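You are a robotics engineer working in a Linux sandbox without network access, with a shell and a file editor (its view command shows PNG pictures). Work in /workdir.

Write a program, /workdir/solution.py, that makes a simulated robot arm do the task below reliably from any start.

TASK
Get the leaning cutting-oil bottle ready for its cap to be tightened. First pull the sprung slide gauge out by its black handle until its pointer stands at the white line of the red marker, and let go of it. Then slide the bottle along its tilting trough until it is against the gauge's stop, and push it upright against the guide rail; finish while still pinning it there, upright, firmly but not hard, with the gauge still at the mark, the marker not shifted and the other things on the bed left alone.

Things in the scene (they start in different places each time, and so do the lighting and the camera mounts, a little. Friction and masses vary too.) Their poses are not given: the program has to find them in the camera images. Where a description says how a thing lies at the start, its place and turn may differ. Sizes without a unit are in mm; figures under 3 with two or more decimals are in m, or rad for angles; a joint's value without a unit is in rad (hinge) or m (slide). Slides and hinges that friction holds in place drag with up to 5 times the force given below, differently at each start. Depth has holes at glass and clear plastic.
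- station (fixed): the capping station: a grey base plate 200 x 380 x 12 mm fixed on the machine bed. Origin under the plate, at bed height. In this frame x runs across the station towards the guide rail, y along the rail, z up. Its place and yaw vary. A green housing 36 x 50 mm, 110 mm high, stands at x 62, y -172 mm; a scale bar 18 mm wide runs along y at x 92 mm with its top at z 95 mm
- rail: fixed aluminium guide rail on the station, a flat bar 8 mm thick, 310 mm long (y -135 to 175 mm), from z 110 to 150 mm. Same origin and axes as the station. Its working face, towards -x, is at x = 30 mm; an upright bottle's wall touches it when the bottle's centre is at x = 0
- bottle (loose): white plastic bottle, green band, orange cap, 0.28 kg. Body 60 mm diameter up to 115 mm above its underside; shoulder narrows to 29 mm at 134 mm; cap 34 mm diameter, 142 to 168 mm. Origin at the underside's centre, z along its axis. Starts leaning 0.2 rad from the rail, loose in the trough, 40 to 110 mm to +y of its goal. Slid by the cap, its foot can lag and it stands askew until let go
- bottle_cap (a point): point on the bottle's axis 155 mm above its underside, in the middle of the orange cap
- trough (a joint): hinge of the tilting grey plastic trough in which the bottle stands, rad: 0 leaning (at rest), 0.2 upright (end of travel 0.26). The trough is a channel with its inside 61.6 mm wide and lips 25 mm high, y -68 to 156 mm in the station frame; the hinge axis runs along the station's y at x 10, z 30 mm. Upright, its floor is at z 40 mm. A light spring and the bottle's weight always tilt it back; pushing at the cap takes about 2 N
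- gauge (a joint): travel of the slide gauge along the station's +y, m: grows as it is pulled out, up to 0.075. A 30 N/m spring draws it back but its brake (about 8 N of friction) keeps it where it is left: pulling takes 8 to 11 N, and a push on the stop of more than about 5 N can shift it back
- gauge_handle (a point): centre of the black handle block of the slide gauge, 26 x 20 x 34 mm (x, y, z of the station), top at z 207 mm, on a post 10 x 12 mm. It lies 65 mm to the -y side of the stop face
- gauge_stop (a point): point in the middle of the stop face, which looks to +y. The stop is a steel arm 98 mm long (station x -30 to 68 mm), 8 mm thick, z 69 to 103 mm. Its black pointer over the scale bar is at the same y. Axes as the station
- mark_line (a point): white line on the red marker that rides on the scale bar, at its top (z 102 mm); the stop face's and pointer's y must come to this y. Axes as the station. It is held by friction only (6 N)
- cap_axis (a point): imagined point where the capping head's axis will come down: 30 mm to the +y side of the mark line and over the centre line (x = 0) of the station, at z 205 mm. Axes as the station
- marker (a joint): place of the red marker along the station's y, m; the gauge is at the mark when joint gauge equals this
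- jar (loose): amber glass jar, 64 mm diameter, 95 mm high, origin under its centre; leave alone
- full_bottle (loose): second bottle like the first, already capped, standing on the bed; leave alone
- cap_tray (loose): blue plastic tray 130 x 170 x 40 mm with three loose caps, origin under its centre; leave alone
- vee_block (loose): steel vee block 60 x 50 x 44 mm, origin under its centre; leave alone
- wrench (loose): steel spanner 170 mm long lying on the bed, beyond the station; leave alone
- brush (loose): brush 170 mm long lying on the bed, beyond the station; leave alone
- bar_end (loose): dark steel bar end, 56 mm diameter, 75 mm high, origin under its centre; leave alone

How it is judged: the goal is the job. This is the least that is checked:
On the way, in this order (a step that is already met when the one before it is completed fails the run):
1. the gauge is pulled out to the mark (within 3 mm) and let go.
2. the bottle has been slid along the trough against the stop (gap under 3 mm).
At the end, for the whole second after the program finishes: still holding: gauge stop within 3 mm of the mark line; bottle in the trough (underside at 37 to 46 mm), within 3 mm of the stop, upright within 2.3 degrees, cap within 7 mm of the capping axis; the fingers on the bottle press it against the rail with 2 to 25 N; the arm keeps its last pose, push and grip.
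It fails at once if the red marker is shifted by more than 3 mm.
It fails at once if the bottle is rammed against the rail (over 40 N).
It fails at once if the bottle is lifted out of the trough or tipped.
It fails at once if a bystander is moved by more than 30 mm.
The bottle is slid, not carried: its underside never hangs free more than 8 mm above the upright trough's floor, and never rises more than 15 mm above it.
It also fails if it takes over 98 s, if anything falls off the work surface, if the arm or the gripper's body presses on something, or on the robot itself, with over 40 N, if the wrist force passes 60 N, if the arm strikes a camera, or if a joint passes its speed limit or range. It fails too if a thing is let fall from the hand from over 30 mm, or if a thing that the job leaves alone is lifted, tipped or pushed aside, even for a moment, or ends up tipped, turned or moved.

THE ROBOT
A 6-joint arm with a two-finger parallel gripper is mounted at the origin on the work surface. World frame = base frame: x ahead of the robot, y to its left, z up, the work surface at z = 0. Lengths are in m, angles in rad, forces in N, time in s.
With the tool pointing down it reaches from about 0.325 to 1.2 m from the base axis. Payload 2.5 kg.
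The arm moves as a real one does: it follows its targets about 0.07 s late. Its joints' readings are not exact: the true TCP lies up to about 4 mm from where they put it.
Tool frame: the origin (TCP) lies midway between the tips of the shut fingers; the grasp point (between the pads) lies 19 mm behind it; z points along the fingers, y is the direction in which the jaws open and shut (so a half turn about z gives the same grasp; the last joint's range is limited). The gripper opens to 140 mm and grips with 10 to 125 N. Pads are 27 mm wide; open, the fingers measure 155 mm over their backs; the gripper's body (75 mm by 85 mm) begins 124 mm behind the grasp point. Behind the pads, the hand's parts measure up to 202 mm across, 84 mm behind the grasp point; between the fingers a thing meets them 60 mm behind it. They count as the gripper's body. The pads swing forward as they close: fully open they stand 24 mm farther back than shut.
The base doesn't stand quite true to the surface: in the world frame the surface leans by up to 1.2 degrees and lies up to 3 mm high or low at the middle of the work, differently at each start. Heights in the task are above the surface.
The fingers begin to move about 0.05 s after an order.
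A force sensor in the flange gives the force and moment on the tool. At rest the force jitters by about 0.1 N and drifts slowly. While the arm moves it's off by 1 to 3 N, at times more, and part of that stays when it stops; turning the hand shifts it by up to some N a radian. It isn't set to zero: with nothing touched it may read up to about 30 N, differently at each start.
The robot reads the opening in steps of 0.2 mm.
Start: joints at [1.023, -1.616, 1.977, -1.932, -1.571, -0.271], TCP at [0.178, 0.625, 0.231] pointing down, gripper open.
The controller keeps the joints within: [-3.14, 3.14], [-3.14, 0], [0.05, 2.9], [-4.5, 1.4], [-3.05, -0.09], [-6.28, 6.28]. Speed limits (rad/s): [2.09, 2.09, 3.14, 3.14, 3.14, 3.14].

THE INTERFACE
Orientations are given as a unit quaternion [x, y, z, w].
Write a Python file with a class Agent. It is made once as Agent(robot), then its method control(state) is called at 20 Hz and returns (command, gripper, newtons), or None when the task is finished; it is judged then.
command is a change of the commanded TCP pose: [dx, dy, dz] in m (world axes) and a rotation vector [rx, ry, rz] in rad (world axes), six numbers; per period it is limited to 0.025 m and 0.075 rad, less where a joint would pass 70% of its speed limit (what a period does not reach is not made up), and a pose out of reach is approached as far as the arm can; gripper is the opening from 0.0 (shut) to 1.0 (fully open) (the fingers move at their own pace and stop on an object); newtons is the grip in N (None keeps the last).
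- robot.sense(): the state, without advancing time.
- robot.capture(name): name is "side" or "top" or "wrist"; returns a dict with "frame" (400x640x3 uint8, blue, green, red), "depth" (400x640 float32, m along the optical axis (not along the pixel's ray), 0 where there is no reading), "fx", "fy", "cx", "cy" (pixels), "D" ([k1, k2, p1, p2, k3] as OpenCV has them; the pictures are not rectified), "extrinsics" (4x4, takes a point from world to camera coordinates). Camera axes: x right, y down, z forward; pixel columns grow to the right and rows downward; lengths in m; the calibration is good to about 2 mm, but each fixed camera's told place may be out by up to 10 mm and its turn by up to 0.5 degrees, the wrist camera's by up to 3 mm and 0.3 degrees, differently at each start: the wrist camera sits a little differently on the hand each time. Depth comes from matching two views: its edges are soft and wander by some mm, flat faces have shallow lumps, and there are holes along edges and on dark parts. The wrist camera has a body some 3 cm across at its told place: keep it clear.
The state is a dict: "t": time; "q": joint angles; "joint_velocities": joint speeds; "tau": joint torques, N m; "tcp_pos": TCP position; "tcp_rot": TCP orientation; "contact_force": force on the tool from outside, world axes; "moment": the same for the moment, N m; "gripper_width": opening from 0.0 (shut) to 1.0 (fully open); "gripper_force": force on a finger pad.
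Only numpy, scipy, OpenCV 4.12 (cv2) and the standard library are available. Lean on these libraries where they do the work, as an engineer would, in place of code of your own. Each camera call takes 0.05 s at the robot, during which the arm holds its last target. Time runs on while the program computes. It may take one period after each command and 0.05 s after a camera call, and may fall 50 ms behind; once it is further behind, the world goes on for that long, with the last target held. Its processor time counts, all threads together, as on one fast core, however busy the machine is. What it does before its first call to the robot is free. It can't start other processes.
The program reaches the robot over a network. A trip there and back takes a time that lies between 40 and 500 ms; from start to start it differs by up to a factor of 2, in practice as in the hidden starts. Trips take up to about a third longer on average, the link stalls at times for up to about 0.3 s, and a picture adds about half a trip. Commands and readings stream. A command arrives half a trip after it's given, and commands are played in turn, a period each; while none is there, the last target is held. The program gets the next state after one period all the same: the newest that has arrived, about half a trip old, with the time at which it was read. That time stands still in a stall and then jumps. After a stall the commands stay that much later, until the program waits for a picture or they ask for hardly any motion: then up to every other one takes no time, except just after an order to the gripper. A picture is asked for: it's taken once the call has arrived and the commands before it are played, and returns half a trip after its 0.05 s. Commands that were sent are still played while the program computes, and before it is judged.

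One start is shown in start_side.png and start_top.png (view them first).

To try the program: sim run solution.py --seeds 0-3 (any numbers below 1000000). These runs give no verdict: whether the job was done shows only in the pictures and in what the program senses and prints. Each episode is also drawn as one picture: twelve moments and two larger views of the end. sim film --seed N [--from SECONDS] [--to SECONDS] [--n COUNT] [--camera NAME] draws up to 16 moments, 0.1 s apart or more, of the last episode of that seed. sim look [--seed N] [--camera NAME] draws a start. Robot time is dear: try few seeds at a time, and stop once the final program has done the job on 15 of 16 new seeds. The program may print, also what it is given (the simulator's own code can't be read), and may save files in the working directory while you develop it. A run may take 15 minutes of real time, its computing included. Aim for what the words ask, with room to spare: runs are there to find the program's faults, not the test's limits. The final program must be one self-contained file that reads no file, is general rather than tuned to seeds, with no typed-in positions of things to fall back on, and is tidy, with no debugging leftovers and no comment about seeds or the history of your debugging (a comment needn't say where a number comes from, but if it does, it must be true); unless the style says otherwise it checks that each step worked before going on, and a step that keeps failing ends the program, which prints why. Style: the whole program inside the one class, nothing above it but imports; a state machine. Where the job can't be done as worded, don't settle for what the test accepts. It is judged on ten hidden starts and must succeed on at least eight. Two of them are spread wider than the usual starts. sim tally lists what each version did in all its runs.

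```bash
cd /workdir; ls -la; sim --help; nproc; python3 -V
```

View /workdir/start_side.png

View /workdir/start_top.png

```text
total 708
drwxr-xr-x  3 agent agent   4096 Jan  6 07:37 .
drwxr-xr-x 23 root  root    4096 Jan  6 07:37 ..
drwxr-xr-x  2 agent agent   4096 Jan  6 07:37 pics
-rw-r--r--  1 agent agent 385131 Jan  1  1970 start_side.png
-rw-r--r--  1 agent agent 321011 Jan  1  1970 start_top.png
usage: sim [-h] {run,look,film,tally} ...

positional arguments:
  {run,look,film,tally}

options:
  -h, --help            show this help message and exit
4
Python 3.13.15
```

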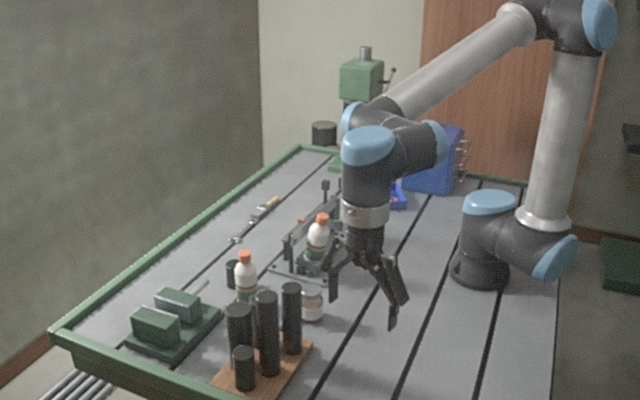

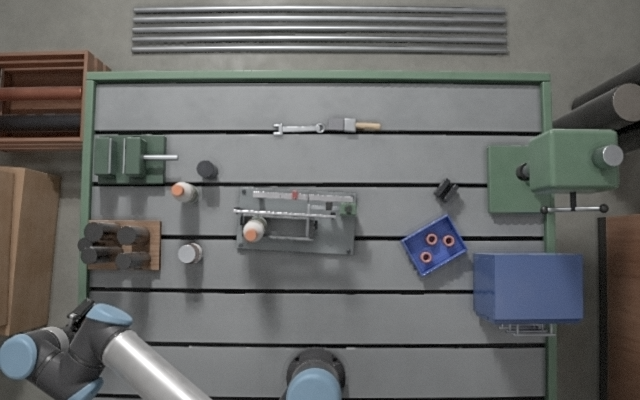

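```bash
cd /workdir; for c in run look film tally; do sim $c --help; done; ls pics; python3 -c "
import cv2
a=cv2.imread('start_top.png');cv2.imwrite('/tmp/a.png',cv2.resize(a[160:280,210:390],None,fx=6,fy=6,interpolation=cv2.INTER_CUBIC))
a=cv2.imread('start_side.png');cv2.imwrite('/tmp/b.png',cv2.resize(a[160:300,240:400],None,fx=6,fy=6,interpolation=cv2.INTER_CUBIC))"; pip list 2>/dev/null
```

View /tmp/a.png

View /tmp/b.png

```text
usage: sim run [-h] [--seeds SEEDS] [--film] program

positional arguments:
  program

options:
  -h, --help     show this help message and exit
  --seeds SEEDS
  --film
usage: sim look [-h] [--seed SEED] [--camera CAMERA]

options:
  -h, --help       show this help message and exit
  --seed SEED
  --camera CAMERA
usage: sim film [-h] [--seed SEED] [--from START] [--to STOP] [--n N]
                [--camera CAMERA]

options:
  -h, --help       show this help message and exit
  --seed SEED
  --from START
  --to STOP
  --n N
  --camera CAMERA
usage: sim tally [-h] [program]

positional arguments:
  program

options:
  -h, --help  show this help message and exit
```

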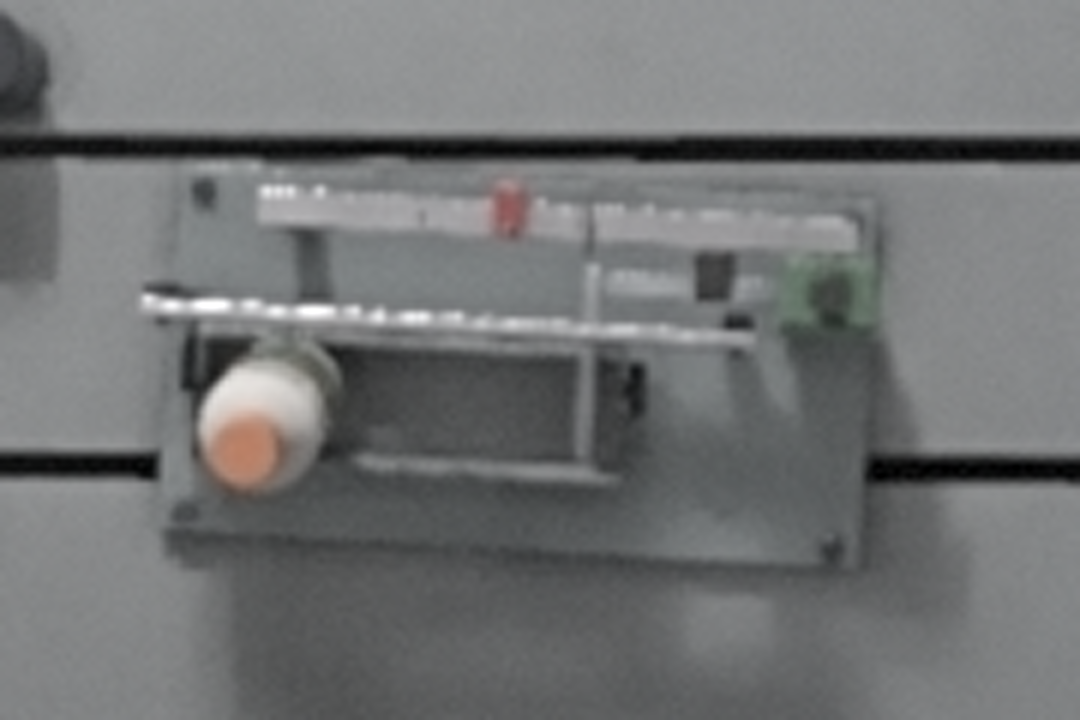

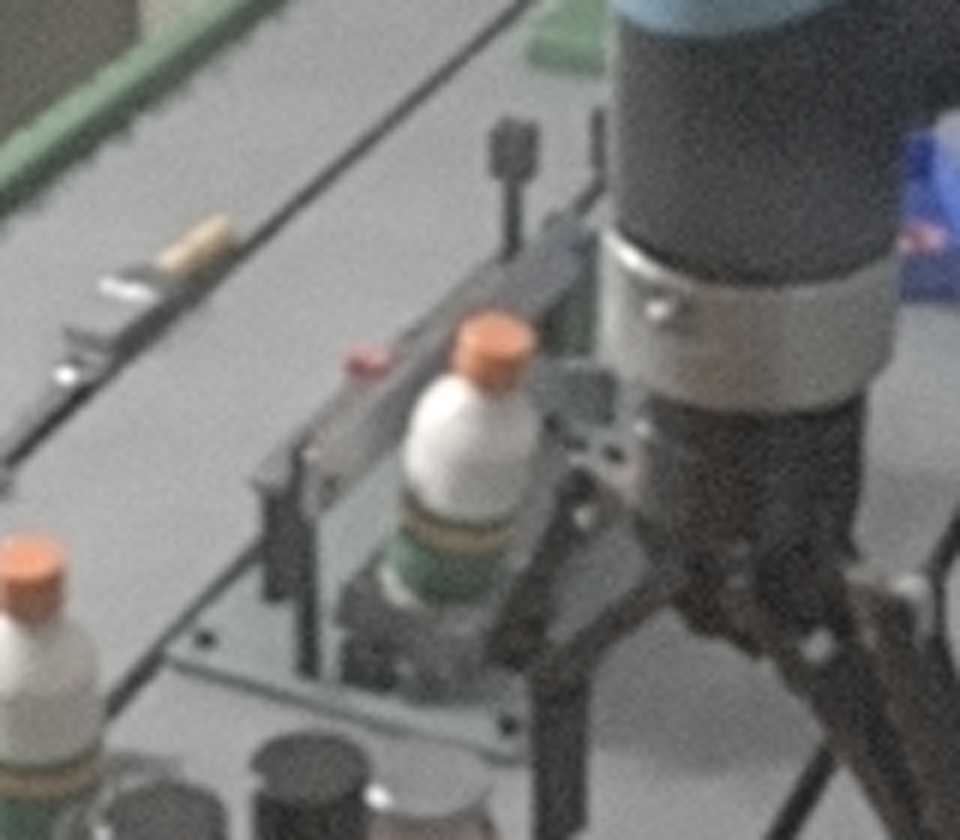

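```bash
cd /workdir; for s in 1 2 3 4 5 6; do sim look --seed $s --camera top; done; sim look --seed 1 --camera wrist; ls pics
```

```text
picture: /workdir/pics/look_1.png
picture: /workdir/pics/look_2.png
picture: /workdir/pics/look_3.png
picture: /workdir/pics/look_4.png
picture: /workdir/pics/look_5.png
picture: /workdir/pics/look_6.png
picture: /workdir/pics/look_7.png
look_1.png
look_2.png
look_3.png
look_4.png
look_5.png
look_6.png
look_7.png
```

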